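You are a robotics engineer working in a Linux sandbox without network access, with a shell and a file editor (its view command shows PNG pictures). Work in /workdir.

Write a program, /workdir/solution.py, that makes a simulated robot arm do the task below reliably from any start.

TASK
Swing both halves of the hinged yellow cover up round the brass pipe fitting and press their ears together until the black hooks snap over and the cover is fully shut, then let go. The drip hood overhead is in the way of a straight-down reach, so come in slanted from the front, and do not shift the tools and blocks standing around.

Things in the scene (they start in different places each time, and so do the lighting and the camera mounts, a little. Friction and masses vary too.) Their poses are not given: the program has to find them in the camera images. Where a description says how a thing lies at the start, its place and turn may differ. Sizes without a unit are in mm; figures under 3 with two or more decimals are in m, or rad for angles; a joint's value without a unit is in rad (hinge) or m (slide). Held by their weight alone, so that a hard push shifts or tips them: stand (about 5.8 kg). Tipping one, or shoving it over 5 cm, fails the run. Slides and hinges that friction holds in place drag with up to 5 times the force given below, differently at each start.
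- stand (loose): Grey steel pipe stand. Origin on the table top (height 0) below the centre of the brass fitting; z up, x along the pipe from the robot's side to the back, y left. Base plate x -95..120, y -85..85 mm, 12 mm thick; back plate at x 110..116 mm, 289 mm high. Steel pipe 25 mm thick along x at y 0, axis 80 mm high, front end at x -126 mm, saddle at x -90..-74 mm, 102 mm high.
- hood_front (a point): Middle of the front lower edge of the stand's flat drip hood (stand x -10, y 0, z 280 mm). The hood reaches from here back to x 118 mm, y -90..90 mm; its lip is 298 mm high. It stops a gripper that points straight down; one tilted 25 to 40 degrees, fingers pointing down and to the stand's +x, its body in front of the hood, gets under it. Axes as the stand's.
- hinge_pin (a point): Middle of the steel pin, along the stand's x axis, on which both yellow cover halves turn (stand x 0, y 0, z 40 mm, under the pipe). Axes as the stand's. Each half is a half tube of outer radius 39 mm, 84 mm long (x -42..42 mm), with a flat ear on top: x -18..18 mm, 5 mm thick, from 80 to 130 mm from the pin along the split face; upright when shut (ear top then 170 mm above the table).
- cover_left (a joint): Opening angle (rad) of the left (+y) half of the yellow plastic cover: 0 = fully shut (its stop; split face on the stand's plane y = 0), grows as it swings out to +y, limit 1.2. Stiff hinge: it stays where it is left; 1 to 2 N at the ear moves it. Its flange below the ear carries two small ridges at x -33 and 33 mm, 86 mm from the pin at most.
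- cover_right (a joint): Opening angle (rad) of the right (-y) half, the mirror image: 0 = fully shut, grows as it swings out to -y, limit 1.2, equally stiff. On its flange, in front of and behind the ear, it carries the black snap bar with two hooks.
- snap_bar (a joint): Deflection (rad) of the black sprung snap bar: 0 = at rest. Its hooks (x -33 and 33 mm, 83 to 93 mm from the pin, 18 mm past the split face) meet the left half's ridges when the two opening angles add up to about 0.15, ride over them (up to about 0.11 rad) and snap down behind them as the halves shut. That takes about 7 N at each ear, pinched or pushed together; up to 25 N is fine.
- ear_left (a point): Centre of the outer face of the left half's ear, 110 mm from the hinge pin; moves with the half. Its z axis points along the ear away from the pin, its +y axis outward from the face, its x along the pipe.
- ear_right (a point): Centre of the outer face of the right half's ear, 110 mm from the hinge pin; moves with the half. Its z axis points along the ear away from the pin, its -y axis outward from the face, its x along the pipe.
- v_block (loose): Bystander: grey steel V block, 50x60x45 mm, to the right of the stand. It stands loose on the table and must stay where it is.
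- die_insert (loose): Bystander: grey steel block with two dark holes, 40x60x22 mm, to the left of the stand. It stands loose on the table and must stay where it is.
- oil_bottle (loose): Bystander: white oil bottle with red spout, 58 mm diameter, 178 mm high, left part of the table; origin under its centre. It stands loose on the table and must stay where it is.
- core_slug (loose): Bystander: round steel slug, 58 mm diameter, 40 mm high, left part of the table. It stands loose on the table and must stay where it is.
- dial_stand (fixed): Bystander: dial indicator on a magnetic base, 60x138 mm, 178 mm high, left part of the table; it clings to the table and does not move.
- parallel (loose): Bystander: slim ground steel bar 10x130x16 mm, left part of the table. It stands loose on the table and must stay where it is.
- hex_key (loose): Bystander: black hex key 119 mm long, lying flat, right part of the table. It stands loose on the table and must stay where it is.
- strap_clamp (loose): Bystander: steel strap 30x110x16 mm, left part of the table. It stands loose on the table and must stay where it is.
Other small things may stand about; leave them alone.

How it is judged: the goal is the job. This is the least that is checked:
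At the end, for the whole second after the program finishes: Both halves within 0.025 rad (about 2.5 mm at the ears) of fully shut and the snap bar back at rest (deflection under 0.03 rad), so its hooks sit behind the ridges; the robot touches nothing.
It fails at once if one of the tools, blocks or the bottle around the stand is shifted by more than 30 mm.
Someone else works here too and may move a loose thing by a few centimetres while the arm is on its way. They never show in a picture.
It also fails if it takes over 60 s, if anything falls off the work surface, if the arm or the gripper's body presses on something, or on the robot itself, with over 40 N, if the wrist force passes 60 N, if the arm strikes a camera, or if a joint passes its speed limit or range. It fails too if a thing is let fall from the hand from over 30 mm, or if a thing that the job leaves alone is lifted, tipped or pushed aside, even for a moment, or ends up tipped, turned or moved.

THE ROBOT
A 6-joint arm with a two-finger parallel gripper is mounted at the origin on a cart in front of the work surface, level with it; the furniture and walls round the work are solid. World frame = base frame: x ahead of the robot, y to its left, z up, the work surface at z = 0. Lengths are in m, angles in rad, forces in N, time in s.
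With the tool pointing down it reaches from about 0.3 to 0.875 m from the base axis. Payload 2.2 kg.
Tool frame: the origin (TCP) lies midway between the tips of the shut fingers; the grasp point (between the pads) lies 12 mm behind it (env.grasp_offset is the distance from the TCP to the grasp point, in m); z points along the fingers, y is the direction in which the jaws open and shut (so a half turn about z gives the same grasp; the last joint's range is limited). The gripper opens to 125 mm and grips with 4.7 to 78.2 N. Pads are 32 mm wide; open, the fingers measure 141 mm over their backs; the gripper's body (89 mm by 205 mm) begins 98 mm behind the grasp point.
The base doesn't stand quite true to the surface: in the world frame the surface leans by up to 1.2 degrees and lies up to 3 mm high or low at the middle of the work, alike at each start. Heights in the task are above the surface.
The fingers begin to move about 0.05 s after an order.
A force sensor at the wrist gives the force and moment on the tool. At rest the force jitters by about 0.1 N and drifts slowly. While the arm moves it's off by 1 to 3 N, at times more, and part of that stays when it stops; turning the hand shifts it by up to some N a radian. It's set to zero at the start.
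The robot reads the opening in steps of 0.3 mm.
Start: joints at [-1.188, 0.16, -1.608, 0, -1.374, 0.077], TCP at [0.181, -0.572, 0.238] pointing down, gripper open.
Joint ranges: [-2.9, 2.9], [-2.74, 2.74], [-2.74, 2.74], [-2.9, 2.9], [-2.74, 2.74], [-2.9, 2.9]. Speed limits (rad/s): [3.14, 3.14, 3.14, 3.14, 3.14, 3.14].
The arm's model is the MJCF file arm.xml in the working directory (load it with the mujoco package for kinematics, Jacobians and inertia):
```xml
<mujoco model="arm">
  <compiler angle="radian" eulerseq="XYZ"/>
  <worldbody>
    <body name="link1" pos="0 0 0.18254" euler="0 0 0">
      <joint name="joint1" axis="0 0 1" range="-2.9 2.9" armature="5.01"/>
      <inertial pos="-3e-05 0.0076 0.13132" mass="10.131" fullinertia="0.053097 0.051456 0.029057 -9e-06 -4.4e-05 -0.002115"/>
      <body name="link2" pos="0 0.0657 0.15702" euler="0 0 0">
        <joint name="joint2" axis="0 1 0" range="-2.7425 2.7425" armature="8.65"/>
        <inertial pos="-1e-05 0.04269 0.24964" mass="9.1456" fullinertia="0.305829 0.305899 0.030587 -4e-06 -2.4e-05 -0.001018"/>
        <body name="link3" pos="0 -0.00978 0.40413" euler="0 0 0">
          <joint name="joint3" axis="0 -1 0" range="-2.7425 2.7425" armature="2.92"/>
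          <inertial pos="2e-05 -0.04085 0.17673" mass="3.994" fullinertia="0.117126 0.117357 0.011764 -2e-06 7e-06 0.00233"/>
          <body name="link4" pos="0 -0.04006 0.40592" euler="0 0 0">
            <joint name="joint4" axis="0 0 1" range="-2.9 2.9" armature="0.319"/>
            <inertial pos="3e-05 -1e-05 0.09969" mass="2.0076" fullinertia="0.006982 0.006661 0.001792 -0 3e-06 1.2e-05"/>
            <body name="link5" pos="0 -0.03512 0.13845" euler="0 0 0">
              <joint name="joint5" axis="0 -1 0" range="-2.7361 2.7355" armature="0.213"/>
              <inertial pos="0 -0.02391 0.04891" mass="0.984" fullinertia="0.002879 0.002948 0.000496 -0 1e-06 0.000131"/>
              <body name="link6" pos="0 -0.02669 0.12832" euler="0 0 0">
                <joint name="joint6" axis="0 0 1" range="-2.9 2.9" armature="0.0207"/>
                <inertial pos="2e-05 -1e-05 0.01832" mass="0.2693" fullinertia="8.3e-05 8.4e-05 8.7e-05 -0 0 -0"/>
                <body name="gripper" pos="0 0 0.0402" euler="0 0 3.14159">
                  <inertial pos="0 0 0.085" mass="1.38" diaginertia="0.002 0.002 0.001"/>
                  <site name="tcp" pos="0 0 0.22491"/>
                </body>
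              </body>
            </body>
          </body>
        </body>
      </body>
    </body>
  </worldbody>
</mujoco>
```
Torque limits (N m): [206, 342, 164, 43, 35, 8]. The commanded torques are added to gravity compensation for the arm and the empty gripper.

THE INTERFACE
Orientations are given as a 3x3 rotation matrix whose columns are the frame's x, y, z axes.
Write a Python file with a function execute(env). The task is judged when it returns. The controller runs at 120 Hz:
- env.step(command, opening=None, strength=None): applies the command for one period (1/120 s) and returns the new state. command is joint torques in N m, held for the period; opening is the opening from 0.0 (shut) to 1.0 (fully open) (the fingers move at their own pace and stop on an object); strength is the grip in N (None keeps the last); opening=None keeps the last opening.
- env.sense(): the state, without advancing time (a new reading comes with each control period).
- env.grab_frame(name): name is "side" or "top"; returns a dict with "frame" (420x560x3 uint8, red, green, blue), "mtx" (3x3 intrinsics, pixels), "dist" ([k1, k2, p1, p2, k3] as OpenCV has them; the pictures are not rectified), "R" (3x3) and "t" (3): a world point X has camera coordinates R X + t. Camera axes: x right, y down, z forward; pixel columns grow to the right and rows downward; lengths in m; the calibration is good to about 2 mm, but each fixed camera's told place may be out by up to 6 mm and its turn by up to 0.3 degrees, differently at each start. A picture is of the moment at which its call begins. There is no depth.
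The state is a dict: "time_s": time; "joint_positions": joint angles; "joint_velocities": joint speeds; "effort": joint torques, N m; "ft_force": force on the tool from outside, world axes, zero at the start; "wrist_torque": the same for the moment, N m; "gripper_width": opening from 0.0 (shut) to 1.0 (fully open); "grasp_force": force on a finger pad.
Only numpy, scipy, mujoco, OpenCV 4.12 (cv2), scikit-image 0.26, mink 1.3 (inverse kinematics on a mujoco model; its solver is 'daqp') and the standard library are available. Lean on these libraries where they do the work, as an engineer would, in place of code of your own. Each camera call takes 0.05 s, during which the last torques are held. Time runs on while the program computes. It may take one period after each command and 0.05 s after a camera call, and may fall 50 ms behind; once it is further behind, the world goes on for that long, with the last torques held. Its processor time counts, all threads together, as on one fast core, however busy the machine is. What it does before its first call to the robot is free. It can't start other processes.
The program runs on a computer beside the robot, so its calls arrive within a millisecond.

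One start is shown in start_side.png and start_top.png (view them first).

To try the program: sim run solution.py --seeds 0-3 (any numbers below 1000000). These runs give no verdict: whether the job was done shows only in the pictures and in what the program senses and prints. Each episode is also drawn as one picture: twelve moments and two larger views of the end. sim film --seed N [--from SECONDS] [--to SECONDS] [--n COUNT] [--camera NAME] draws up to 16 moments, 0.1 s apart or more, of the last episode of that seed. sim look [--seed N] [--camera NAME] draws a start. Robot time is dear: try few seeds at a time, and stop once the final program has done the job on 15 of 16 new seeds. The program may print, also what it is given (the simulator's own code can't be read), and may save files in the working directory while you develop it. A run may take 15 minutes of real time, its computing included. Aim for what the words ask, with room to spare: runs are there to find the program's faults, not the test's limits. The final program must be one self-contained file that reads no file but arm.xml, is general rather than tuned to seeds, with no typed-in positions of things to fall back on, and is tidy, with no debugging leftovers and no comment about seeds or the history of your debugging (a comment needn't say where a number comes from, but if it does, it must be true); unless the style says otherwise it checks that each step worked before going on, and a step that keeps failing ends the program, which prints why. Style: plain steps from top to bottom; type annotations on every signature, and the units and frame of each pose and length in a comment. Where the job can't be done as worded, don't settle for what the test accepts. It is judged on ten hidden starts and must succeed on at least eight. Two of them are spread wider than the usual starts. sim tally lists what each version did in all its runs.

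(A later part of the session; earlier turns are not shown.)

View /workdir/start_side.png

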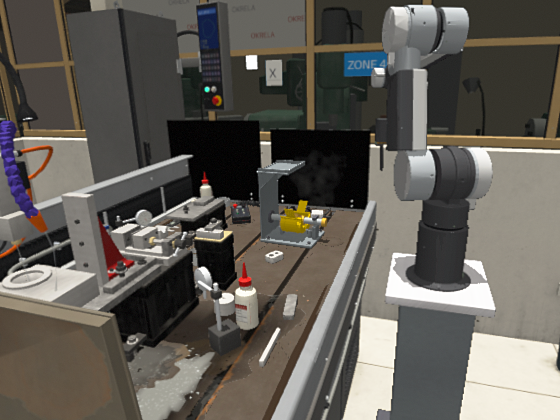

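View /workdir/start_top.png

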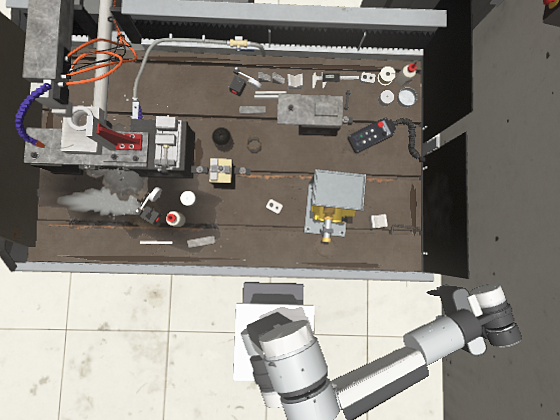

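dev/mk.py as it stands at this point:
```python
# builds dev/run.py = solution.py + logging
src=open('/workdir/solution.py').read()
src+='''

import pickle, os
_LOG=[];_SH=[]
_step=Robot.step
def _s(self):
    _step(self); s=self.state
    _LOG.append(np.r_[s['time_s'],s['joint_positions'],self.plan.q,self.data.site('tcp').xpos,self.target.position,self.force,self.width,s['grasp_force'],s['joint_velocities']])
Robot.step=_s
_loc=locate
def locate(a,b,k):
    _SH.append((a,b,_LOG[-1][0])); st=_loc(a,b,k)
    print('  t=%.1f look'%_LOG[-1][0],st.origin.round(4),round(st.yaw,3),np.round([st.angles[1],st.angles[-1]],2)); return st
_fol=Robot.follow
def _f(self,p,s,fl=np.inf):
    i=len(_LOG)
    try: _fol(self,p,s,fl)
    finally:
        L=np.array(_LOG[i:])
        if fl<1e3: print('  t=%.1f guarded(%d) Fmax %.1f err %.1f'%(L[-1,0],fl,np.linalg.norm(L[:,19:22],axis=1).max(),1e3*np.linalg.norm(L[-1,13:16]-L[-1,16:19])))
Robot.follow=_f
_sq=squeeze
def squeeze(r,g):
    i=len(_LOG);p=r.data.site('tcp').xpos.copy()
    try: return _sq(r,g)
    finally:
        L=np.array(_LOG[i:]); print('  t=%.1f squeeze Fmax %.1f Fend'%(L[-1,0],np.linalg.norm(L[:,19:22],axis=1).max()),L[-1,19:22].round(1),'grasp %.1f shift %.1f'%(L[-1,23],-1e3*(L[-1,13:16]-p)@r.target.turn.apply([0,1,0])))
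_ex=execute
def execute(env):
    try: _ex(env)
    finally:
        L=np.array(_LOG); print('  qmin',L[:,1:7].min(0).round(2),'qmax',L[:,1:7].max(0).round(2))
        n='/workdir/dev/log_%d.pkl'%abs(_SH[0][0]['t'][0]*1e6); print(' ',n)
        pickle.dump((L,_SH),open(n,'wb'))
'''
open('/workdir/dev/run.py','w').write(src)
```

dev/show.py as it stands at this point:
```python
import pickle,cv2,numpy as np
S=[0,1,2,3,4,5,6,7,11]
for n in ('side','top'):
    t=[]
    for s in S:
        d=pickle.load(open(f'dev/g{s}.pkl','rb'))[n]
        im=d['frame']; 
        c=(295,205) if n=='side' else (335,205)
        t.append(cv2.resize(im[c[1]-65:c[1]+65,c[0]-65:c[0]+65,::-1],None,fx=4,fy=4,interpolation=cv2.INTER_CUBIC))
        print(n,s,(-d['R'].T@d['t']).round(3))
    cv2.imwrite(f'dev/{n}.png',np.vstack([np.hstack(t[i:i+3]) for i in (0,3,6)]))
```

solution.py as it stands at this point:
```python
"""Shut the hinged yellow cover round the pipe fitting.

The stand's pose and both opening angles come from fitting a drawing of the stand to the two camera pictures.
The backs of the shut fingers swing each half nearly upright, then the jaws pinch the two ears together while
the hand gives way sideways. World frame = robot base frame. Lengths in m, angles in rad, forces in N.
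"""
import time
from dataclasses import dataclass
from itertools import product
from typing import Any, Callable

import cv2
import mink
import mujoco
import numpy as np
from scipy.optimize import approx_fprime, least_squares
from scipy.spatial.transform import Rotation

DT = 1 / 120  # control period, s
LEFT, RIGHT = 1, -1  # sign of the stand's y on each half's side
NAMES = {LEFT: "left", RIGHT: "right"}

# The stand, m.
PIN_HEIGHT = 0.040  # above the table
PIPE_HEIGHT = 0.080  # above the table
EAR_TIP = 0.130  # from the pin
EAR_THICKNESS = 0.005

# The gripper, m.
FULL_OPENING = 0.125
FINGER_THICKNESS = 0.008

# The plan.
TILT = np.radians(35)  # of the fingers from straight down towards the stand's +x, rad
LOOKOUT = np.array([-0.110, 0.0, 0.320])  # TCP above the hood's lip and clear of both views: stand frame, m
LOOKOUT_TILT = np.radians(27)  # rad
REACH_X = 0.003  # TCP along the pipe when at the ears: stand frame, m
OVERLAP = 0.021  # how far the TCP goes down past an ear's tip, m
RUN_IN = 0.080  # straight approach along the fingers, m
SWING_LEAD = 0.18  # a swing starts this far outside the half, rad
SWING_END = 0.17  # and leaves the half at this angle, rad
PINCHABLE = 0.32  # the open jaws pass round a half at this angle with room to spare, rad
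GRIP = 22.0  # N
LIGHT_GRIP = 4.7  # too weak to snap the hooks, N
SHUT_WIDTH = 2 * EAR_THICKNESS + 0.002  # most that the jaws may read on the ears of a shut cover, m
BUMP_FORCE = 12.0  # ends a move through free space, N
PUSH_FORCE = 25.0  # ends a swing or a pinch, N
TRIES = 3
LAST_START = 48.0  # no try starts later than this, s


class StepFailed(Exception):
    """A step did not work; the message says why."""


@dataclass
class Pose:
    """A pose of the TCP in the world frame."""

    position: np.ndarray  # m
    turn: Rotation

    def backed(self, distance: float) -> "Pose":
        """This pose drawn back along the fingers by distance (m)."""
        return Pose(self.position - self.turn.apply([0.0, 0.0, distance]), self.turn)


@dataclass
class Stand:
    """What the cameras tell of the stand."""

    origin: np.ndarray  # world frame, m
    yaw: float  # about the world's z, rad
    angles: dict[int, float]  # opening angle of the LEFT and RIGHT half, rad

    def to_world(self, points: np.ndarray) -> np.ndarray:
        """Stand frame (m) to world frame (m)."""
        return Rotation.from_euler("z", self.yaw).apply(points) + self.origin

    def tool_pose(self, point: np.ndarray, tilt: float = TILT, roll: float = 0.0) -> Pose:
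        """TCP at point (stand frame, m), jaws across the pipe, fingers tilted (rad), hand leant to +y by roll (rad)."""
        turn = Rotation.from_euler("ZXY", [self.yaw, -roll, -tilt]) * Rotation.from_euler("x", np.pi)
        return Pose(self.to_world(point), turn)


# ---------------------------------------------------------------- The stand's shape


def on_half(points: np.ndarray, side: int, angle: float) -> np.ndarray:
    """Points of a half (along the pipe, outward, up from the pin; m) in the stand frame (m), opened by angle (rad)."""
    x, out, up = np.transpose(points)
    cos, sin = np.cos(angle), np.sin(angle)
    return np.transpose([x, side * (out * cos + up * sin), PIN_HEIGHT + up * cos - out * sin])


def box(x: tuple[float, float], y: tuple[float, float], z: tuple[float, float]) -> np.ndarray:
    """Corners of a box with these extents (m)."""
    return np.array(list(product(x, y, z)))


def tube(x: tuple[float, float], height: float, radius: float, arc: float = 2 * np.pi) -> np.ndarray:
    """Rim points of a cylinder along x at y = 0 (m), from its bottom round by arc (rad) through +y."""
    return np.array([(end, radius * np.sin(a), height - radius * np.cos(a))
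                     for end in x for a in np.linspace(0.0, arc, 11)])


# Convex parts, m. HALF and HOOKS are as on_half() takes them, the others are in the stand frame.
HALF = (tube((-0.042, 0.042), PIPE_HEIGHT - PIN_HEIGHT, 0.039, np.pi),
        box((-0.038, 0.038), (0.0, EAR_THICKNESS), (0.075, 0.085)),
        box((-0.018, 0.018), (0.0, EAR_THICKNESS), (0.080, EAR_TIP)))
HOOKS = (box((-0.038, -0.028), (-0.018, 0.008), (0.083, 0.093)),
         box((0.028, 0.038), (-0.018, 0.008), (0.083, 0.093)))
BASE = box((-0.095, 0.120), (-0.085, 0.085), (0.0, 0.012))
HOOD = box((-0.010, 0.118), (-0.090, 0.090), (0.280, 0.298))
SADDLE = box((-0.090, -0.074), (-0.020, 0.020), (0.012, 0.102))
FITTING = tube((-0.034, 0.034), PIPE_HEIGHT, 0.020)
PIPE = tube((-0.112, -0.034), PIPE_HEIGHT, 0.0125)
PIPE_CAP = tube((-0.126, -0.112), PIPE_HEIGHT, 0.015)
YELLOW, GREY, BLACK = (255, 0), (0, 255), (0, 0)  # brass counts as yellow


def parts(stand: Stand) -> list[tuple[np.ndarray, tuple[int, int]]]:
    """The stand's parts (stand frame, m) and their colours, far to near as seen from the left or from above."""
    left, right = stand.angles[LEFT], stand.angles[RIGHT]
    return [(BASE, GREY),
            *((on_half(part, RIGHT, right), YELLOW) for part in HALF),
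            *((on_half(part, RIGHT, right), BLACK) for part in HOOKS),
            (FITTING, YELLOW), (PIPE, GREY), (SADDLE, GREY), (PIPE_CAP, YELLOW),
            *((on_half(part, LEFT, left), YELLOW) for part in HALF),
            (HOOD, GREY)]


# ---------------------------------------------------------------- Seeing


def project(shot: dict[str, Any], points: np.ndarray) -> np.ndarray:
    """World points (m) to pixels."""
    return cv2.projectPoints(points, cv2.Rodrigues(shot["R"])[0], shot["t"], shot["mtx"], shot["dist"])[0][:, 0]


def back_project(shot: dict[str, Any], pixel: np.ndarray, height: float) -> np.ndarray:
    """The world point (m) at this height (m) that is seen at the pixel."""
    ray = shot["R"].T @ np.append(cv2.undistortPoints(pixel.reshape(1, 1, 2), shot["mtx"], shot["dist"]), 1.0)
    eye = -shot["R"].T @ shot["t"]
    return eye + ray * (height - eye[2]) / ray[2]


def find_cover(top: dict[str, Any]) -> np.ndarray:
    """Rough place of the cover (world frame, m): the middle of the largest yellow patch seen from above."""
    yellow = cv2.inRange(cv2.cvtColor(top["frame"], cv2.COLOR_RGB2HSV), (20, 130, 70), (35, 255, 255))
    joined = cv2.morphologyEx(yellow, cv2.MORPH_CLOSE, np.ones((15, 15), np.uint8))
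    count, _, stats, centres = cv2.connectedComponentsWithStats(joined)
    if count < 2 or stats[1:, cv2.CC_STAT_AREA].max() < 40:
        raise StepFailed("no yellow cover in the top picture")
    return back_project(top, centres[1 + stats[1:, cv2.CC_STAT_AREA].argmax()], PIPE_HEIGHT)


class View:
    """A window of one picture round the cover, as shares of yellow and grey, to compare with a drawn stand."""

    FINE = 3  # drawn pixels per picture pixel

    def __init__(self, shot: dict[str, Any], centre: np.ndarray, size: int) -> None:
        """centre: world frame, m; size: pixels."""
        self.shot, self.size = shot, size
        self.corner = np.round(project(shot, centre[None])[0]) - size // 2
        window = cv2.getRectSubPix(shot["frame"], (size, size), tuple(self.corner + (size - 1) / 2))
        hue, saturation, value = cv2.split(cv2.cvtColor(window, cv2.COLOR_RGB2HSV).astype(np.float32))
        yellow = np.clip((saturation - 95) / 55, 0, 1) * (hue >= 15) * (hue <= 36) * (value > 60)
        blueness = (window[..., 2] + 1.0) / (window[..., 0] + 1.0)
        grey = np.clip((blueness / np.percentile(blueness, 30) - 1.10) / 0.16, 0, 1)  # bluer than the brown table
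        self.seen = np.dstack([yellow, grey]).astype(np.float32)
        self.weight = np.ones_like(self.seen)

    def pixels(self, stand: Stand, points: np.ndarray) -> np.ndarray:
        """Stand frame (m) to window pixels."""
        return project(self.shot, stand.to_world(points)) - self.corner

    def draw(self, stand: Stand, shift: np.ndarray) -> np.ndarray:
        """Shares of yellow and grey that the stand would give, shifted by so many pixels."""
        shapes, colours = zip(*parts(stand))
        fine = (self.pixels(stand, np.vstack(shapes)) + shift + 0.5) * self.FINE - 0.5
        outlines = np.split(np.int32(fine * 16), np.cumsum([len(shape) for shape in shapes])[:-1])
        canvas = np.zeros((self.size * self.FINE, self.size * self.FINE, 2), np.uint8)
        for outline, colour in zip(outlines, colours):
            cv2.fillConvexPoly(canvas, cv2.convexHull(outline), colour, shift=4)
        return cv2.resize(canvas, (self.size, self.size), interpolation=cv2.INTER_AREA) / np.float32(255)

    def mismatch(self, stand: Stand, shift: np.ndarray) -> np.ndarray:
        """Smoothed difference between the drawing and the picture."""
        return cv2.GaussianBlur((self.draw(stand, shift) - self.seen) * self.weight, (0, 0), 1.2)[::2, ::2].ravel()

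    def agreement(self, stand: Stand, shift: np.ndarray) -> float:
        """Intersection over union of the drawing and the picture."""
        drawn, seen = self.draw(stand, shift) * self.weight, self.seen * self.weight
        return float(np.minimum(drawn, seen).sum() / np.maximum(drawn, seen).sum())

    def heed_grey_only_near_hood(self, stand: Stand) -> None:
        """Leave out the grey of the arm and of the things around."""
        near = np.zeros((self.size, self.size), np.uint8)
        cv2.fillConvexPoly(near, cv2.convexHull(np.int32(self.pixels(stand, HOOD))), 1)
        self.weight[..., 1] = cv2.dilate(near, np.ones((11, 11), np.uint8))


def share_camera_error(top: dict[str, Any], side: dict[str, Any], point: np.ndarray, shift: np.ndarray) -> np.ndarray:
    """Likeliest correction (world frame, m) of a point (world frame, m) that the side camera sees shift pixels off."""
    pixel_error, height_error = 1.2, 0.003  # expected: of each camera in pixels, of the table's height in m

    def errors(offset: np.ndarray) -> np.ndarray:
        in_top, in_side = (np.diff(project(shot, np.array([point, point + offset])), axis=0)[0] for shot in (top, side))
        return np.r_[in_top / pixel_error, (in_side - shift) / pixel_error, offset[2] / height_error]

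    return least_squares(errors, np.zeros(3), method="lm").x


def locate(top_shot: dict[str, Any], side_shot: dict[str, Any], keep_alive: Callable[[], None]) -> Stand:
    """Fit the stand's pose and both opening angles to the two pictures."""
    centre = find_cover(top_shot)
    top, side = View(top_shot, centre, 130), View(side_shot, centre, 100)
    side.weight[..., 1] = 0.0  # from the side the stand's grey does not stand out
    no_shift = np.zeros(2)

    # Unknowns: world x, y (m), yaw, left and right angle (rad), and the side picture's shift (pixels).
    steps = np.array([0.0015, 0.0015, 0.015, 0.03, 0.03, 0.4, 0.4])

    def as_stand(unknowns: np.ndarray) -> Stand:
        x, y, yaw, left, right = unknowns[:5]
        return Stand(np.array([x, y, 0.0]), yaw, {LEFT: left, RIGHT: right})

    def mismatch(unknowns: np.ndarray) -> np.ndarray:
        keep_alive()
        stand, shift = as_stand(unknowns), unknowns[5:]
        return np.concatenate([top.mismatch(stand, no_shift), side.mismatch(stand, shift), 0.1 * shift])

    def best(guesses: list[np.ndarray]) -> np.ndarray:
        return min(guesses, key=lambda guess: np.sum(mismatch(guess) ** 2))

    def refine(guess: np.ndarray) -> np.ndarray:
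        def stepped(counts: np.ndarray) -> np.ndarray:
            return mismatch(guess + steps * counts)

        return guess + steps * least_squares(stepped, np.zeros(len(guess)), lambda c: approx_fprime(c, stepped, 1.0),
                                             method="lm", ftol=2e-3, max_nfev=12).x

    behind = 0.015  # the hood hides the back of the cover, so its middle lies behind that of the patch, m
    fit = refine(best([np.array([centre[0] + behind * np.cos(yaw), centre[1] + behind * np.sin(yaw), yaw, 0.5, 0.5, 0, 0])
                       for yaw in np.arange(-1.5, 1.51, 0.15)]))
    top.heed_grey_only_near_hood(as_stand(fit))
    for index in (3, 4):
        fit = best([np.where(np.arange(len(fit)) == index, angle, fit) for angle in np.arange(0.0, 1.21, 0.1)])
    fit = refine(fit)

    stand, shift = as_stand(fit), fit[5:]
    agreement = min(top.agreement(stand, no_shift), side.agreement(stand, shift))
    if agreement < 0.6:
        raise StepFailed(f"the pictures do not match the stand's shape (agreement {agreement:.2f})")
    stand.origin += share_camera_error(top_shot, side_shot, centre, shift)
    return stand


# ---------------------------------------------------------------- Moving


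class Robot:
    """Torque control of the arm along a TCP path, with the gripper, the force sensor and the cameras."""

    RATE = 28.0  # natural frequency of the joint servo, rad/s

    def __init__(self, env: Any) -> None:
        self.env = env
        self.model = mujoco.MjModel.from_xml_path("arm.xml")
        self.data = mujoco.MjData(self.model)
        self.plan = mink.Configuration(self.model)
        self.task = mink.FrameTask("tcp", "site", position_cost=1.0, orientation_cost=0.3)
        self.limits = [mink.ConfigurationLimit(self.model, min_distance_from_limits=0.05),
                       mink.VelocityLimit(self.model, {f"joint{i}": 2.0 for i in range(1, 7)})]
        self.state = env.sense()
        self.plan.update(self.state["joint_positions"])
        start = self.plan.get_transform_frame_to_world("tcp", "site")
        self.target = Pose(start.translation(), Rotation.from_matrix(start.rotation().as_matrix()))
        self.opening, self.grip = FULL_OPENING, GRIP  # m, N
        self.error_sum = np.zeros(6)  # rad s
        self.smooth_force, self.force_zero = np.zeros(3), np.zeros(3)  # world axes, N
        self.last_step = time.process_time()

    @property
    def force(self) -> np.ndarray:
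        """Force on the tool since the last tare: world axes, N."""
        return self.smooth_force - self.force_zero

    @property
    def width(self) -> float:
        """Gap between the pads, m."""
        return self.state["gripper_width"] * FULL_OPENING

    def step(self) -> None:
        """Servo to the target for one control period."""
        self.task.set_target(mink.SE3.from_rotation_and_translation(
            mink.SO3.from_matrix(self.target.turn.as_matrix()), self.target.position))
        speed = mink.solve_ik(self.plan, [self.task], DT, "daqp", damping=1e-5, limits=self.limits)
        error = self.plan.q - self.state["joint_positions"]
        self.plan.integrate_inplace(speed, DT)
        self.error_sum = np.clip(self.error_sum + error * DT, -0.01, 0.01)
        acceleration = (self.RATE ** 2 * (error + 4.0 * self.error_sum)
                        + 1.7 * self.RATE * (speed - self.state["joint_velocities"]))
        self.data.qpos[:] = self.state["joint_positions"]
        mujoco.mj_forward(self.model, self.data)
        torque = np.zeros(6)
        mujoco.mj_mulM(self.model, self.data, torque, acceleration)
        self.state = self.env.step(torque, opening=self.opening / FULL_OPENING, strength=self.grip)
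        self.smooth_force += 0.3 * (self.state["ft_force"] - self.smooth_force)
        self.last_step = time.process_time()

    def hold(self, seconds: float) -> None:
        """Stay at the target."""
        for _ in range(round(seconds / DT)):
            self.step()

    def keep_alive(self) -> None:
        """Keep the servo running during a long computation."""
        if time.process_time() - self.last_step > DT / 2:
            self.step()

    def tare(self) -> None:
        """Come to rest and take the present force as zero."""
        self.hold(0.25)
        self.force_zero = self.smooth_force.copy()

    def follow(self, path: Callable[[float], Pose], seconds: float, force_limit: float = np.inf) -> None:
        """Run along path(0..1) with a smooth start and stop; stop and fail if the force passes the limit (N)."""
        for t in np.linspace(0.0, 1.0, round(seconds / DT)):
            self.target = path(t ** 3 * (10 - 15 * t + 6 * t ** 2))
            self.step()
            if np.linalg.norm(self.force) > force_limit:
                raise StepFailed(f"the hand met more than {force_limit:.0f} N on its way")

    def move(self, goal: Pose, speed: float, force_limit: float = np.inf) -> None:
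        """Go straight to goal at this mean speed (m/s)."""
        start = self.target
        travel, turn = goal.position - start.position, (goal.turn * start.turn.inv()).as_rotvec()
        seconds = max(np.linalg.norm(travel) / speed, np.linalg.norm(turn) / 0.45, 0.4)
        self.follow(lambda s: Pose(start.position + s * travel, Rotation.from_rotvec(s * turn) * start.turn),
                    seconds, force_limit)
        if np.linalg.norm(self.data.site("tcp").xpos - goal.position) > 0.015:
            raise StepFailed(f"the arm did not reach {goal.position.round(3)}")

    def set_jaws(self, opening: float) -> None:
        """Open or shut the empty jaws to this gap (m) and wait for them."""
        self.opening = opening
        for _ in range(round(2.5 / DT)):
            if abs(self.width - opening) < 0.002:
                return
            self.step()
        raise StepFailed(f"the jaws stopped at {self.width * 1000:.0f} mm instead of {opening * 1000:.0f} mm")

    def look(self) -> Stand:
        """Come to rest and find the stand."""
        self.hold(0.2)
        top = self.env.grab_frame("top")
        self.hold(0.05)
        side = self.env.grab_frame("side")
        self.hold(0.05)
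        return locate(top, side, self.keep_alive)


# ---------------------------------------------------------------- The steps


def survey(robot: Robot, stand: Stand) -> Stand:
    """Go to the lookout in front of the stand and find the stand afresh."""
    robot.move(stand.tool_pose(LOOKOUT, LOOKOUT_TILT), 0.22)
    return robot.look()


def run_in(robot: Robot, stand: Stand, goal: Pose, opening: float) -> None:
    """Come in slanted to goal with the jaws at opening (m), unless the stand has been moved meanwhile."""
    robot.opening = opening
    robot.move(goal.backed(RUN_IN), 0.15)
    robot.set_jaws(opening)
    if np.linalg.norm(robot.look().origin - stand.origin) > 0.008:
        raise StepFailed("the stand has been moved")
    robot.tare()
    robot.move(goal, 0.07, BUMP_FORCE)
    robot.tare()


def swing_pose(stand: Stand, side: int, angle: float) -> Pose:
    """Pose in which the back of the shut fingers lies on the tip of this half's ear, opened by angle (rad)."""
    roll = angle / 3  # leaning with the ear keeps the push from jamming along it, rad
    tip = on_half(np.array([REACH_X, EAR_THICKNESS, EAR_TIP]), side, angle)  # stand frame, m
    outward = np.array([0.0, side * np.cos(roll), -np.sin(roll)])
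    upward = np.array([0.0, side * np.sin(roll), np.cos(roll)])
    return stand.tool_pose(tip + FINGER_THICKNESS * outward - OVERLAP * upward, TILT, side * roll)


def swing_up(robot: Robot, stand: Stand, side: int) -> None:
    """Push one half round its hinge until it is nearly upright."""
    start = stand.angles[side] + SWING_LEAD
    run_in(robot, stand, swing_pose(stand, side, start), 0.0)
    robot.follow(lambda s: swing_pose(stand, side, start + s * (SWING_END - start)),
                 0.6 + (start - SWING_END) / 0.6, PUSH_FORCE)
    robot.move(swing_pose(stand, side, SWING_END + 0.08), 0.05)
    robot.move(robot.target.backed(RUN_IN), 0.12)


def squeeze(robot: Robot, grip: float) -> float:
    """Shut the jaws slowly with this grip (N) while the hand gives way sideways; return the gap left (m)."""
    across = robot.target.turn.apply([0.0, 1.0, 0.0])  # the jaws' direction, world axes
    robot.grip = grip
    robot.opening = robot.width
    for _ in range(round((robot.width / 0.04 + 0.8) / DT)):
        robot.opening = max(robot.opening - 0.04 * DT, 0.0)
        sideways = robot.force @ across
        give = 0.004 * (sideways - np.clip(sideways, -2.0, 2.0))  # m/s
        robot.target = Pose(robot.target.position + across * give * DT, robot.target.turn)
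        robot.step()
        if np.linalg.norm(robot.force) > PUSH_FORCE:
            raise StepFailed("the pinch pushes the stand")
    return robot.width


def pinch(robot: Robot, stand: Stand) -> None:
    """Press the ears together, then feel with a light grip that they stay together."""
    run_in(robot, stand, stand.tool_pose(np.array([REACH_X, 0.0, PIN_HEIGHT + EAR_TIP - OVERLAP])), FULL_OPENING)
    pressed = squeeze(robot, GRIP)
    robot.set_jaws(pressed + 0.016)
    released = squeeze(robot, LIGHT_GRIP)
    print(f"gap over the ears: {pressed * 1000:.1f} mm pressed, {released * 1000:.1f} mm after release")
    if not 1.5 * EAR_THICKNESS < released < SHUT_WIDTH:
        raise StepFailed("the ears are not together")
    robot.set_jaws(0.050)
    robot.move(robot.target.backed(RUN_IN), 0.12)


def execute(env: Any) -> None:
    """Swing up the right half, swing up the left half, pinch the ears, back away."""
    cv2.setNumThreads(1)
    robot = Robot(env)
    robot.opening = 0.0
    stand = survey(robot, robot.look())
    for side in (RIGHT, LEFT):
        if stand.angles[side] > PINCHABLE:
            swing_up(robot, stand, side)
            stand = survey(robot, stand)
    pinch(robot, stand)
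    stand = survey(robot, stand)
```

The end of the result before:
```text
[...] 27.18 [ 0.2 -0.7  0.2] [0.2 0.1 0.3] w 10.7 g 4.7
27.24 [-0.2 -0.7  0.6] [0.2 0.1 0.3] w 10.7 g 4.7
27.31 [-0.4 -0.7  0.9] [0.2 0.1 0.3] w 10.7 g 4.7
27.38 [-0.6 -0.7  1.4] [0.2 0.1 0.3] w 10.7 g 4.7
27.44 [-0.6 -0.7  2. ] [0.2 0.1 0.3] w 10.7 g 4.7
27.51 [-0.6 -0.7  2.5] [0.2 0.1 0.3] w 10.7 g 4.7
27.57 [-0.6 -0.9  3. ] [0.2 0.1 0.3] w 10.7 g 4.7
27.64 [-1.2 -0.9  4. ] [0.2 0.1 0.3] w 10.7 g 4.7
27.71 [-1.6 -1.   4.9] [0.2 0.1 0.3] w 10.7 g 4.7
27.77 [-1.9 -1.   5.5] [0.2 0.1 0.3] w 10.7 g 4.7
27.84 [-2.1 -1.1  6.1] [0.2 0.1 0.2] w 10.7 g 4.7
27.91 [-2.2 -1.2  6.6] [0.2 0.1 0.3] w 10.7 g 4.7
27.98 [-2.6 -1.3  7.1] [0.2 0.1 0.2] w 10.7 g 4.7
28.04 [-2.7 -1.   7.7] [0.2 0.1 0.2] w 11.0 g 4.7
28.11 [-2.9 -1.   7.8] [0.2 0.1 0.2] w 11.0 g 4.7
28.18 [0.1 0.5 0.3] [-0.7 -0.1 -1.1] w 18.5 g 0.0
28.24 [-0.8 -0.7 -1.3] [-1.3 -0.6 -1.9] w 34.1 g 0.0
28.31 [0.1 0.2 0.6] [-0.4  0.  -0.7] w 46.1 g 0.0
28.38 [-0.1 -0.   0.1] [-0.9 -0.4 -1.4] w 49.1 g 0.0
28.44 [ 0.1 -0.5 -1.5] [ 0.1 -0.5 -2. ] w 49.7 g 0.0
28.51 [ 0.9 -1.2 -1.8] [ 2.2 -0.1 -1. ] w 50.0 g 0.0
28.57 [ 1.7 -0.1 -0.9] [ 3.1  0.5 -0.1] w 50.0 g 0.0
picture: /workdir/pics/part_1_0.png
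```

```bash
cd /workdir; for t in 7.4 15.3 26; do sim film --seed 0 --from $t --to $t --n 1 --camera side; done; sim film --seed 0 --from 15.3 --to 15.3 --n 1 --camera top; python -c "
import cv2,glob
for f in sorted(glob.glob('pics/part*')): print(f,cv2.imread(f).shape)"
```

```text
picture: /workdir/pics/part_2_0.png
picture: /workdir/pics/part_3_0.png
picture: /workdir/pics/part_4_0.png
picture: /workdir/pics/part_5_0.png
pics/part_0_7.png (450, 1200, 3)
pics/part_1_0.png (600, 1200, 3)
pics/part_2_0.png (450, 1200, 3)
pics/part_3_0.png (450, 1200, 3)
pics/part_4_0.png (450, 1200, 3)
pics/part_5_0.png (450, 1200, 3)
```

```bash
cd /workdir; python -c "
import cv2,numpy as np
I=[cv2.imread(f'pics/part_{i}_0.png') for i in (2,3,4,5)]
c=[i[130:290,240:420] for i in I[:3]]+[I[3][170:330,240:420]]
c=[cv2.convertScaleAbs(cv2.resize(i,None,fx=4,fy=4,interpolation=cv2.INTER_CUBIC),alpha=1.8,beta=15) for i in c]
cv2.imwrite('dev/a.png',np.vstack([np.hstack(c[:2]),np.hstack(c[2:])]))"
```

View /workdir/dev/a.png

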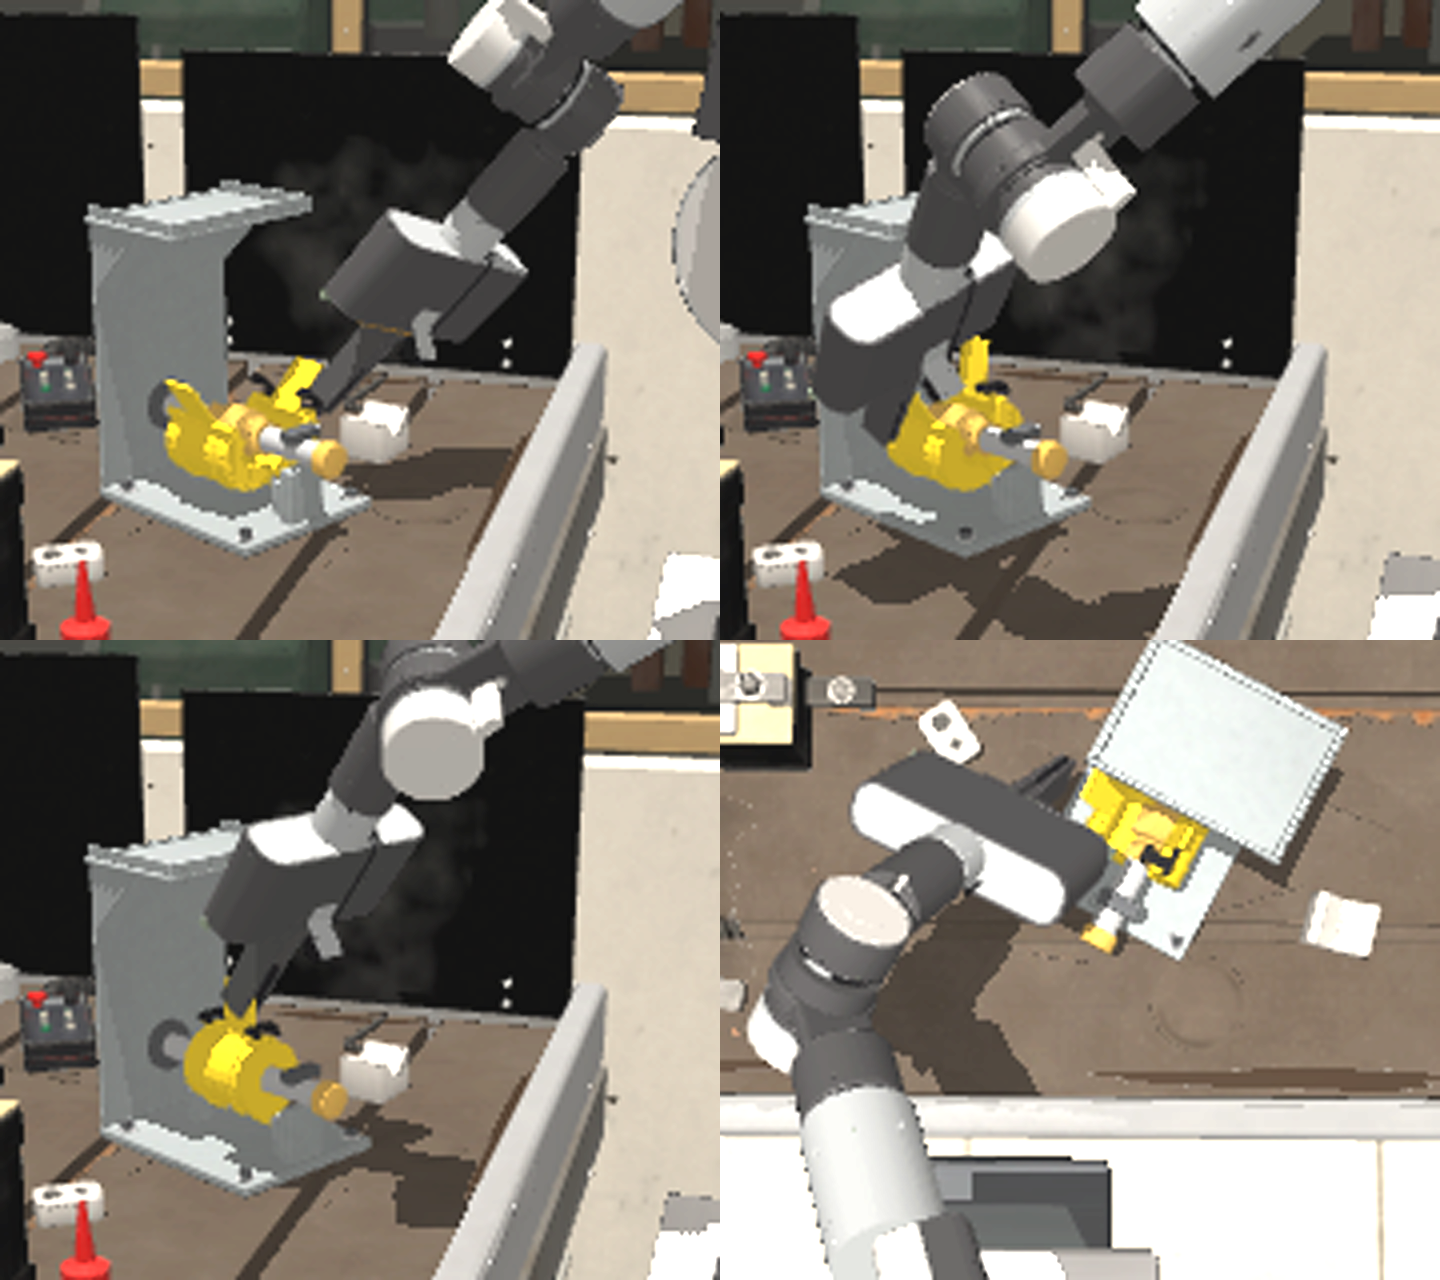

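```bash
cd /workdir; python - <<'E'
s=open('solution.py').read()
s=s[:s.index('def survey(')]+'''def survey(robot: Robot, stand: Stand) -> Stand:
    """Go to the lookout in front of the stand and find the stand afresh."""
    robot.move(stand.tool_pose(LOOKOUT, LOOKOUT_TILT), 0.22)
    return robot.look()


def line_up(robot: Robot, stand: Stand, goal: Pose, opening: float) -> None:
    """Stop short of goal with the jaws at opening (m) and check that the stand is still where it was."""
    robot.opening = opening
    robot.move(goal.backed(RUN_IN), 0.15)
    robot.set_jaws(opening)
    if np.linalg.norm(robot.look().origin - stand.origin) > 0.008:
        raise StepFailed("the stand has been moved")
    robot.tare()


def withdraw(robot: Robot, goal: Pose) -> None:
    """Take any load off the hand and go back out to where it lined up for goal."""
    for _ in range(round(0.4 / DT)):
        robot.give_way()
    distance = RUN_IN - (goal.position - robot.target.position) @ goal.turn.apply([0.0, 0.0, 1.0])
    robot.move(robot.target.backed(distance), 0.12)


def swing_pose(stand: Stand, side: int, angle: float) -> Pose:
    """Pose in which the back of the shut fingers lies on the tip of this half's ear, opened by angle (rad)."""
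    roll = angle / 3  # leaning with the ear keeps the push from jamming along it, rad
    tip = on_half(np.array([REACH_X, EAR_THICKNESS, EAR_TIP]), side, angle)  # stand frame, m
    outward = np.array([0.0, side * np.cos(roll), -np.sin(roll)])
    upward = np.array([0.0, side * np.sin(roll), np.cos(roll)])
    return stand.tool_pose(tip + FINGER_THICKNESS * outward - OVERLAP * upward, TILT, side * roll)


def swing_up(robot: Robot, stand: Stand, side: int) -> None:
    """Push one half round its hinge until it is nearly upright."""
    start = stand.angles[side] + SWING_LEAD
    beside_ear = swing_pose(stand, side, start)
    line_up(robot, stand, beside_ear, 0.0)
    try:
        robot.move(beside_ear, 0.07, BUMP_FORCE)
        robot.tare()
        robot.follow(lambda s: swing_pose(stand, side, start + s * (SWING_END - start)),
                     0.6 + (start - SWING_END) / 0.6, PUSH_FORCE)
        robot.move(swing_pose(stand, side, SWING_END + 0.08), 0.05)
    finally:
        withdraw(robot)


def squeeze(robot: Robot, grip: float) -> float:
    """Shut the jaws slowly with this grip (N) while the hand gives way; return the gap left (m)."""
    speed = 0.035  # m/s
    robot.grip, robot.opening = grip, robot.width
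    for _ in range(round((robot.width / speed + 0.4) / DT)):
        robot.opening = max(robot.opening - speed * DT, 0.0)
        robot.give_way()
        if np.linalg.norm(robot.force) > PUSH_FORCE:
            raise StepFailed("the pinch pushes the stand")
    return robot.width


def pinch(robot: Robot, stand: Stand) -> None:
    """Press the ears together, let go, and feel with a light grip that they have stayed together."""
    round_ears = stand.tool_pose(np.array([REACH_X, 0.0, PIN_HEIGHT + EAR_TIP - OVERLAP]))
    line_up(robot, stand, round_ears, FULL_OPENING)
    try:
        robot.move(round_ears, 0.07, BUMP_FORCE)
        robot.tare()
        pressed = squeeze(robot, GRIP)
        robot.set_jaws(pressed + 0.012)
        released = squeeze(robot, LIGHT_GRIP)
    finally:
        robot.grip = GRIP
        robot.set_jaws(min(robot.width + 0.040, FULL_OPENING))
        withdraw(robot)
    print(f"gap over the ears: {pressed * 1000:.1f} mm pressed, {released * 1000:.1f} mm after letting go")
    if not SHUT_GAP[0] < released < SHUT_GAP[1]:
        raise StepFailed("the jaws did not find the two ears together")


def check_angle(stand: Stand, side: int, limit: float) -> None:
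    """Fail if the cameras show this half open by more than limit (rad)."""
    if stand.angles[side] > limit:
        raise StepFailed(f"the {NAMES[side]} half is still open by {stand.angles[side]:.2f} rad")


def execute(env: Any) -> None:
    """Do the job. After a failed step, look again and do what is still to be done."""
    cv2.setNumThreads(1)
    robot = Robot(env)
    stand = None
    for _ in range(TRIES):
        try:
            # 1. Find the stand, come in front of it and look again.
            stand = stand or robot.look()
            stand = survey(robot, stand)

            # 2. Swing up each half that the open jaws could not pass round.
            for side in (RIGHT, LEFT):
                if stand.angles[side] > PINCHABLE:
                    swing_up(robot, stand, side)
                    stand = survey(robot, stand)
                    check_angle(stand, side, PINCHABLE)

            # 3. Pinch the ears until the hooks snap over, and let go.
            pinch(robot, stand)

            # 4. Stand clear and see that both halves are upright.
            stand = survey(robot, stand)
            for side in (RIGHT, LEFT):
                check_angle(stand, side, LOOKS_SHUT)
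            print("done: the cover is shut")
            return
        except StepFailed as failure:
            print(f"step failed: {failure}")
        if robot.state["time_s"] > LAST_START:
            print("giving up: no time for another try")
            return
    print(f"giving up: a step failed in each of {TRIES} tries")
'''
s=s.replace('''def withdraw(robot: Robot, goal: Pose) -> None:
    """Take any load off the hand and go back out to where it lined up for goal."""''','''def withdraw(robot: Robot) -> None:
    """Take any load off the hand and draw it back along the fingers."""''').replace('''    distance = RUN_IN - (goal.position - robot.target.position) @ goal.turn.apply([0.0, 0.0, 1.0])
    robot.move(robot.target.backed(distance), 0.12)''','''    robot.move(robot.target.backed(RUN_IN), 0.12)''')
s=s.replace('''SHUT_WIDTH = 2 * EAR_THICKNESS + 0.002  # most that the jaws may read on the ears of a shut cover, m''','''SHUT_GAP = (0.008, 0.012)  # what the jaws may read over the two ears of a shut cover, m
LOOKS_SHUT = 0.1  # the cameras cannot tell a smaller opening angle from none for sure, rad''').replace('TRIES = 3','TRIES = 4').replace('LAST_START = 48.0','LAST_START = 42.0')
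s=s.replace('''    def keep_alive(self)''','''    def give_way(self) -> None:
        """Servo for one period, yielding to any force beyond the sensor's error."""
        size = np.linalg.norm(self.force)
        if size > 2.0:
            velocity = 0.003 * (size - 2.0) * self.force / size  # world axes, m/s
            self.target = Pose(self.target.position + velocity * DT, self.target.turn)
        self.step()

    def keep_alive(self)''')
s=s.replace("the hand gives way sideways. World","the hand gives way. World")
s=s.replace("self.opening, self.grip = FULL_OPENING, GRIP  # m, N","self.opening, self.grip = 0.0, GRIP  # m, N")
open('solution.py','w').write(s)
m=open('dev/mk.py').read()
m=m.replace("_fol=Robot","""_ag=View.agreement
def _a(self,a,b):
    r=_ag(self,a,b); print('  %.2f'%r,end=''); return r
View.agreement=_a
_fol=Robot""")
open('dev/mk.py','w').write(m)
E
python dev/mk.py; sim run dev/run.py --seeds 1-4
```

```text
seed 1: ran (31.85 s)
  peaks (forces smoothed over 0.04 s; joint_speed as a share of its limit): {'wrist_N': 9.45, 'joint_speed': 0.51}
  printed:
      0.93  0.92  t=0.6 look [0.5412 0.0101 0.0013] 0.084 [0.41 0.67]
      0.93  0.92  t=4.3 look [0.5411 0.0105 0.0014] 0.078 [0.41 0.67]
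      0.93  0.92  t=6.3 look [0.5412 0.0102 0.0013] 0.084 [0.41 0.67]
      t=7.7 guarded(12) Fmax 1.2 err 0.2
      t=9.7 guarded(25) Fmax 3.2 err 0.2
      0.93  0.92  t=12.4 look [0.5411 0.0113 0.0013] 0.07 [0.39 0.13]
      0.93  0.90  t=14.2 look [0.5415 0.0109 0.001 ] 0.082 [0.39 0.11]
      t=15.6 guarded(12) Fmax 1.3 err 0.3
      t=17.1 guarded(25) Fmax 6.7 err 0.9
      0.93  0.92  t=19.8 look [0.5414 0.0114 0.0011] 0.074 [0.11 0.13]
      0.92  0.92  t=21.3 look [0.5414 0.0111 0.0011] 0.078 [0.13 0.13]
      t=22.7 guarded(12) Fmax 1.4 err 0.1
      t=26.9 squeeze Fmax 9.6 Fend [ 0.9  0.7 -2.6] grasp 21.9 shift -9.8
      t=28.0 squeeze Fmax 5.8 Fend [-1.  -1.1  1. ] grasp 4.7 shift 0.7
    gap over the ears: 9.4 mm pressed, 10.7 mm after letting go
      0.93  0.91  t=30.6 look [0.541  0.0108 0.0006] 0.084 [-0.06 -0.02]
    done: the cover is shut
      qmin [-1.19 -0.82 -2.54 -0.77 -1.37 -1.  ] qmax [ 0.62  0.17 -1.62  0.81 -0.52  0.94]
      /workdir/dev/log_27290.pkl
seed 2: ran (31.78 s)
  peaks (forces smoothed over 0.04 s; joint_speed as a share of its limit): {'wrist_N': 9.63, 'joint_speed': 0.51}
  printed:
      0.92  0.89  t=0.6 look [ 0.5345 -0.137  -0.0013] -0.434 [0.62 0.67]
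      0.92  0.89  t=3.7 look [ 0.5345 -0.1365 -0.0012] -0.446 [0.62 0.67]
      0.92  0.88  t=5.7 look [ 0.5344 -0.1373 -0.0013] -0.432 [0.63 0.68]
      t=7.1 guarded(12) Fmax 1.9 err 0.3
      t=9.1 guarded(25) Fmax 5.9 err 0.6
      0.92  0.90  t=11.8 look [ 0.5346 -0.1363 -0.0012] -0.447 [0.62 0.12]
      0.93  0.87  t=13.7 look [ 0.5345 -0.1364 -0.0015] -0.442 [0.62 0.11]
      t=15.1 guarded(12) Fmax 1.1 err 0.2
      t=17.0 guarded(25) Fmax 7.1 err 0.1
      0.92  0.88  t=19.7 look [ 0.535  -0.1361 -0.0014] -0.445 [0.17 0.13]
      0.92  0.88  t=21.2 look [ 0.5347 -0.1365 -0.0014] -0.431 [0.18 0.13]
      t=22.6 guarded(12) Fmax 1.6 err 0.4
      t=26.8 squeeze Fmax 9.0 Fend [-2.6 -0.1 -0.6] grasp 21.9 shift -7.9
      t=27.9 squeeze Fmax 4.0 Fend [2.5 1.7 1.3] grasp 4.7 shift -0.8
    gap over the ears: 9.4 mm pressed, 10.7 mm after letting go
      0.93  0.88  t=30.5 look [ 0.5353 -0.1361 -0.0015] -0.436 [-0.06  0.01]
    done: the cover is shut
      qmin [-1.19 -0.79 -2.51 -0.93 -1.37 -0.59] qmax [ 0.47  0.17 -1.62  0.69 -0.47  1.38]
      /workdir/dev/log_38798.pkl
seed 3: ran (31.84 s)
  peaks (forces smoothed over 0.04 s; joint_speed as a share of its limit): {'wrist_N': 8.56, 'joint_speed': 0.49}
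  printed:
      0.92  0.91  t=0.6 look [ 0.5164 -0.1617  0.002 ] -0.143 [0.54 0.74]
      0.92  0.91  t=3.9 look [ 0.5164 -0.1617  0.002 ] -0.14 [0.54 0.75]
      0.92  0.89  t=5.9 look [ 0.5164 -0.1615  0.002 ] -0.14 [0.53 0.74]
      t=7.3 guarded(12) Fmax 1.4 err 0.1
      t=9.4 guarded(25) Fmax 4.9 err 0.2
      0.92  0.92  t=12.1 look [ 0.5167 -0.1613  0.002 ] -0.141 [0.53 0.23]
      0.91  0.83  t=14.0 look [ 0.5163 -0.1607  0.0015] -0.145 [0.51 0.27]
      t=15.4 guarded(12) Fmax 1.1 err 0.2
      t=17.1 guarded(25) Fmax 2.8 err 1.1
      0.92  0.91  t=19.8 look [ 0.5173 -0.161   0.0016] -0.137 [0.03 0.24]
      0.91  0.92  t=21.3 look [ 0.5172 -0.1611  0.0017] -0.136 [0.05 0.24]
      t=22.7 guarded(12) Fmax 1.3 err 0.1
      t=26.9 squeeze Fmax 8.9 Fend [-1.6 -0.4  1. ] grasp 22.0 shift 5.6
      t=28.0 squeeze Fmax 3.2 Fend [-1.  -2.9 -0.6] grasp 4.7 shift 0.2
    gap over the ears: 9.4 mm pressed, 10.7 mm after letting go
      0.91  0.91  t=30.5 look [ 0.5171 -0.1607  0.0016] -0.143 [-0.04  0.03]
    done: the cover is shut
      qmin [-1.19 -0.82 -2.59 -0.81 -1.37 -1.15] qmax [ 0.32  0.17 -1.62  0.85 -0.51  0.88]
      /workdir/dev/log_27615.pkl
seed 4: ran (31.13 s)
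  peaks (forces smoothed over 0.04 s; joint_speed as a share of its limit): {'wrist_N': 11.11, 'joint_speed': 0.47}
  printed:
      0.91  0.89  t=0.6 look [ 0.4847 -0.1509 -0.0005] -0.483 [0.62 0.43]
      0.91  0.90  t=3.5 look [ 0.4845 -0.1507 -0.0005] -0.49 [0.62 0.43]
      0.91  0.90  t=5.3 look [ 0.4845 -0.1509 -0.0005] -0.482 [0.62 0.43]
      t=6.7 guarded(12) Fmax 1.3 err 0.2
      t=8.3 guarded(25) Fmax 5.4 err 0.4
      0.91  0.89  t=11.0 look [ 4.845e-01 -1.510e-01 -4.000e-04] -0.49 [0.62 0.14]
      0.91  0.86  t=12.9 look [ 0.4843 -0.1506 -0.0006] -0.49 [0.61 0.12]
      t=14.3 guarded(12) Fmax 1.4 err 0.1
      t=16.2 guarded(25) Fmax 11.0 err 0.3
      0.92  0.88  t=19.0 look [ 0.4851 -0.1503 -0.0005] -0.485 [0.13 0.15]
      0.91  0.88  t=20.5 look [ 0.4847 -0.1505 -0.0005] -0.483 [0.15 0.15]
      t=21.9 guarded(12) Fmax 1.4 err 0.1
      t=26.1 squeeze Fmax 7.4 Fend [-3.8 -0.5 -2.3] grasp 22.0 shift -3.6
      t=27.2 squeeze Fmax 4.7 Fend [ 1.7  0.1 -1. ] grasp 4.7 shift -2.6
    gap over the ears: 9.4 mm pressed, 10.7 mm after letting go
      0.92  0.89  t=29.8 look [ 0.485  -0.1509 -0.0006] -0.478 [-0.03 -0.03]
    done: the cover is shut
      qmin [-1.19 -0.95 -2.6  -0.91 -1.37 -0.23] qmax [ 0.5   0.17 -1.62  0.36 -0.54  1.4 ]
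      /workdir/dev/log_29637.pkl
seed 1 drawn, picture: /workdir/pics/film_25_1.png
seed 2 drawn, picture: /workdir/pics/film_25_2.png
seed 3 drawn, picture: /workdir/pics/film_25_3.png
seed 4 drawn, picture: /workdir/pics/film_25_4.png
4 run
```

```bash
cd /workdir; python - <<'E'
s=open('solution.py').read()
s=s.replace("FINGER_THICKNESS = 0.008","FINGER_THICKNESS = 0.013  # where its back meets an ear")
s=s.replace("SWING_LEAD = 0.18","SWING_LEAD = 0.20").replace("SWING_END = 0.17","SWING_END = 0.18").replace("PUSH_FORCE = 25.0","PUSH_FORCE = 20.0")
s=s.replace("PINCHABLE = 0.32  # the open jaws pass round a half at this angle with room to spare, rad","PINCHABLE = 0.30  # the open jaws pass round a half at this angle with room to spare, rad\nANGLE_ERROR = 0.08  # allowed on an opening angle told by the cameras, rad")
s=s.replace("LOOKS_SHUT = 0.1  # the cameras cannot tell a smaller opening angle from none for sure, rad\n","")
s=s.replace("check_angle(stand, side, LOOKS_SHUT)","check_angle(stand, side, 0.0)").replace("if stand.angles[side] > limit:","if stand.angles[side] > limit + ANGLE_ERROR:").replace("open by more than limit (rad)","clearly open by more than limit (rad)")
open('solution.py','w').write(s)
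E
cat > dev/reach.py <<'E'
import sys,mujoco,numpy as np,io,contextlib
from multiprocessing import Pool
sys.path.insert(0,'.'); import solution as S
class Env:
    def __init__(s):
        s.m=mujoco.MjModel.from_xml_path('arm.xml'); s.m.opt.gravity[:]=0; s.m.opt.timestep=1/480; s.d=mujoco.MjData(s.m)
        s.d.qpos[:]=[-1.188,0.16,-1.608,0,-1.374,0.077]; s.w=1; s.L=[]
    def sense(s): return dict(time_s=s.d.time,joint_positions=s.d.qpos.copy(),joint_velocities=s.d.qvel.copy(),ft_force=np.zeros(3),gripper_width=s.w,grasp_force=0)
    def step(s,t,opening=None,strength=None):
        s.d.qfrc_applied[:]=t; mujoco.mj_step(s.m,s.d,4); s.w+=np.clip(opening-s.w,-.01,.01); s.L.append(np.r_[s.d.qpos,s.d.qvel]); return s.sense()
def run(a):
    x,y,dy,ang=a; e=Env(); r=S.Robot(e); st=S.Stand(np.array([x,y,0]),np.arctan2(y,x)+dy,{1:ang,-1:ang}); r.look=lambda:st
    E=[];o=r.step
    def step(): o(); E.append(np.linalg.norm(r.data.site('tcp').xpos-r.target.position))
    r.step=step; msg=''
    try:
      with contextlib.redirect_stdout(io.StringIO()):
        S.survey(r,st)
        for sd in (-1,1): S.swing_up(r,st,sd); S.survey(r,st)
        S.pinch(r,st)
    except S.StepFailed as f: msg=str(f)[:22]
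    L=np.array(e.L); return f"{a} t{e.d.time:.0f} qmin {L[:,:6].min(0).round(2)} q5max {L[:,4].max():.2f} v {abs(L[:,6:]).max():.2f} err {max(E)*1e3:.0f} {msg}"
A=[(x,y,d,1.0) for x in (.42,.47,.66) for y in (-.22,0.03) for d in (-.4,0,.4)]
with Pool(4) as p: print('\n'.join(p.map(run,A)))
E
OMP_NUM_THREADS=1 python dev/reach.py
cat > dev/tv2.py <<'E'
import sys,pickle,cv2,numpy as np
sys.path.insert(0,'.'); import solution as S
P={'warm':lambda i:i*[1.1,1,.85],'cool':lambda i:i*[.87,1,1.15],'dark':lambda i:i*.55,'bright':lambda i:i*1.35,'haze':lambda i:i*.85+25,'noise':lambda i:i+np.random.randn(*i.shape)*6}
for s in (0,1,2,3,4,5,6,7,11):
    d=pickle.load(open(f'dev/g{s}.pkl','rb')); f=lambda st:np.r_[st.origin*1e3,st.yaw*100,st.angles[1]*100,st.angles[-1]*100]
    b=f(S.locate(d['top'],d['side'],lambda:0)); o=[]
    for k,p in P.items():
        g=lambda c:dict(c,frame=p(c['frame'].astype(float)).clip(0,255).astype(np.uint8))
        try: e=abs(f(S.locate(g(d['top']),g(d['side']),lambda:0))-b); o.append(f'{k} {e[:3].max():.1f}/{e[3]:.1f}/{e[4:].max():.0f}')
        except S.StepFailed as x: o.append(k+' FAIL '+str(x)[-15:])
    print(s,' | '.join(o))
E
OMP_NUM_THREADS=1 python dev/tv2.py
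```

```text
(0.42, -0.22, -0.4, 1.0) t26 qmin [-1.25 -1.25 -2.7  -0.87 -1.43 -0.68] q5max -0.58 v 2.08 err 13 the jaws did not find 
(0.42, -0.22, 0, 1.0) t26 qmin [-1.34 -1.05 -2.66 -1.06 -1.37 -1.25] q5max -0.64 v 1.65 err 4 the jaws did not find 
(0.42, -0.22, 0.4, 1.0) t12 qmin [-1.25 -1.24 -2.7  -0.73 -1.38 -1.42] q5max -0.83 v 1.96 err 27 the arm did not reach 
(0.42, 0.03, -0.4, 1.0) t5 qmin [-1.19 -1.45 -2.7  -0.44 -1.59 -0.77] q5max -1.13 v 2.11 err 29 the arm did not reach 
(0.42, 0.03, 0, 1.0) t27 qmin [-1.19 -1.31 -2.7  -0.98 -1.5  -1.3 ] q5max -0.79 v 1.86 err 10 the jaws did not find 
(0.42, 0.03, 0.4, 1.0) t13 qmin [-1.19 -1.47 -2.7  -0.69 -1.52 -1.48] q5max -0.93 v 2.08 err 38 the arm did not reach 
(0.47, -0.22, -0.4, 1.0) t26 qmin [-1.19 -1.03 -2.69 -0.89 -1.37 -0.7 ] q5max -0.44 v 1.97 err 4 the jaws did not find 
(0.47, -0.22, 0, 1.0) t26 qmin [-1.21 -0.89 -2.57 -1.11 -1.37 -1.2 ] q5max -0.55 v 1.58 err 4 the jaws did not find 
(0.47, -0.22, 0.4, 1.0) t12 qmin [-1.19 -1.03 -2.7  -0.78 -1.37 -1.38] q5max -0.78 v 1.85 err 18 the arm did not reach 
(0.47, 0.03, -0.4, 1.0) t27 qmin [-1.19 -1.27 -2.7  -0.87 -1.46 -0.68] q5max -0.59 v 2.09 err 14 the jaws did not find 
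(0.47, 0.03, 0, 1.0) t27 qmin [-1.19 -1.07 -2.67 -1.06 -1.41 -1.25] q5max -0.65 v 1.65 err 4 the jaws did not find 
(0.47, 0.03, 0.4, 1.0) t13 qmin [-1.19 -1.26 -2.7  -0.73 -1.43 -1.43] q5max -0.84 v 1.97 err 28 the arm did not reach 
(0.66, -0.22, -0.4, 1.0) t27 qmin [-1.19 -0.34 -2.31 -0.9  -1.37 -0.6 ] q5max -0.28 v 1.86 err 4 the jaws did not find 
(0.66, -0.22, 0, 1.0) t27 qmin [-1.19 -0.36 -2.19 -1.15 -1.37 -1.01] q5max -0.43 v 1.33 err 5 the jaws did not find 
(0.66, -0.22, 0.4, 1.0) t27 qmin [-1.19 -0.34 -2.47 -1.56 -1.37 -1.18] q5max -0.24 v 2.03 err 4 the jaws did not find 
(0.66, 0.03, -0.4, 1.0) t28 qmin [-1.19 -0.56 -2.39 -0.91 -1.37 -0.64] q5max -0.28 v 1.90 err 4 the jaws did not find 
(0.66, 0.03, 0, 1.0) t27 qmin [-1.19 -0.55 -2.27 -1.16 -1.37 -1.05] q5max -0.43 v 1.38 err 5 the jaws did not find 
(0.66, 0.03, 0.4, 1.0) t28 qmin [-1.19 -0.45 -2.55 -1.55 -1.37 -1.22] q5max -0.26 v 1.99 err 4 the jaws did not find 
0 warm FAIL agreement 0.52) | cool 0.3/0.8/2 | dark 0.1/0.3/1 | bright 0.2/0.2/3 | haze 0.3/0.9/2 | noise 0.0/0.2/1
1 warm FAIL agreement 0.35) | cool 0.2/0.3/3 | dark 0.1/0.2/1 | bright 0.2/0.1/1 | haze 0.1/0.4/1 | noise 0.4/0.2/1
2 warm FAIL agreement 0.46) | cool 0.6/0.2/2 | dark 0.5/0.1/0 | bright 0.2/0.2/2 | haze 0.3/0.1/0 | noise 0.2/0.4/0
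3 warm FAIL agreement 0.52) | cool 0.2/0.6/1 | dark 0.3/0.2/1 | bright 0.1/0.1/1 | haze 0.0/0.6/1 | noise 0.2/0.2/0
4 warm FAIL agreement 0.43) | cool 0.7/0.8/1 | dark 0.2/0.7/0 | bright 0.4/0.3/1 | haze 0.4/0.3/0 | noise 0.4/0.6/0
5 warm FAIL agreement 0.37) | cool 0.2/0.1/2 | dark 0.4/0.2/1 | bright 0.2/0.0/2 | haze 0.2/0.3/2 | noise 0.0/0.1/0
6 warm 0.1/0.2/1 | cool 0.4/0.2/4 | dark 0.4/0.3/1 | bright 0.2/0.2/0 | haze 0.9/0.3/3 | noise 0.2/0.0/0
7 warm FAIL agreement 0.51) | cool 0.2/0.3/1 | dark 0.5/0.3/1 | bright 0.1/0.1/0 | haze 0.2/0.2/1 | noise 0.1/0.1/1
11 warm FAIL agreement 0.35) | cool 0.6/0.8/1 | dark 0.3/0.2/1 | bright 0.4/0.7/1 | haze 0.8/0.8/1 | noise 0.2/0.1/0
```

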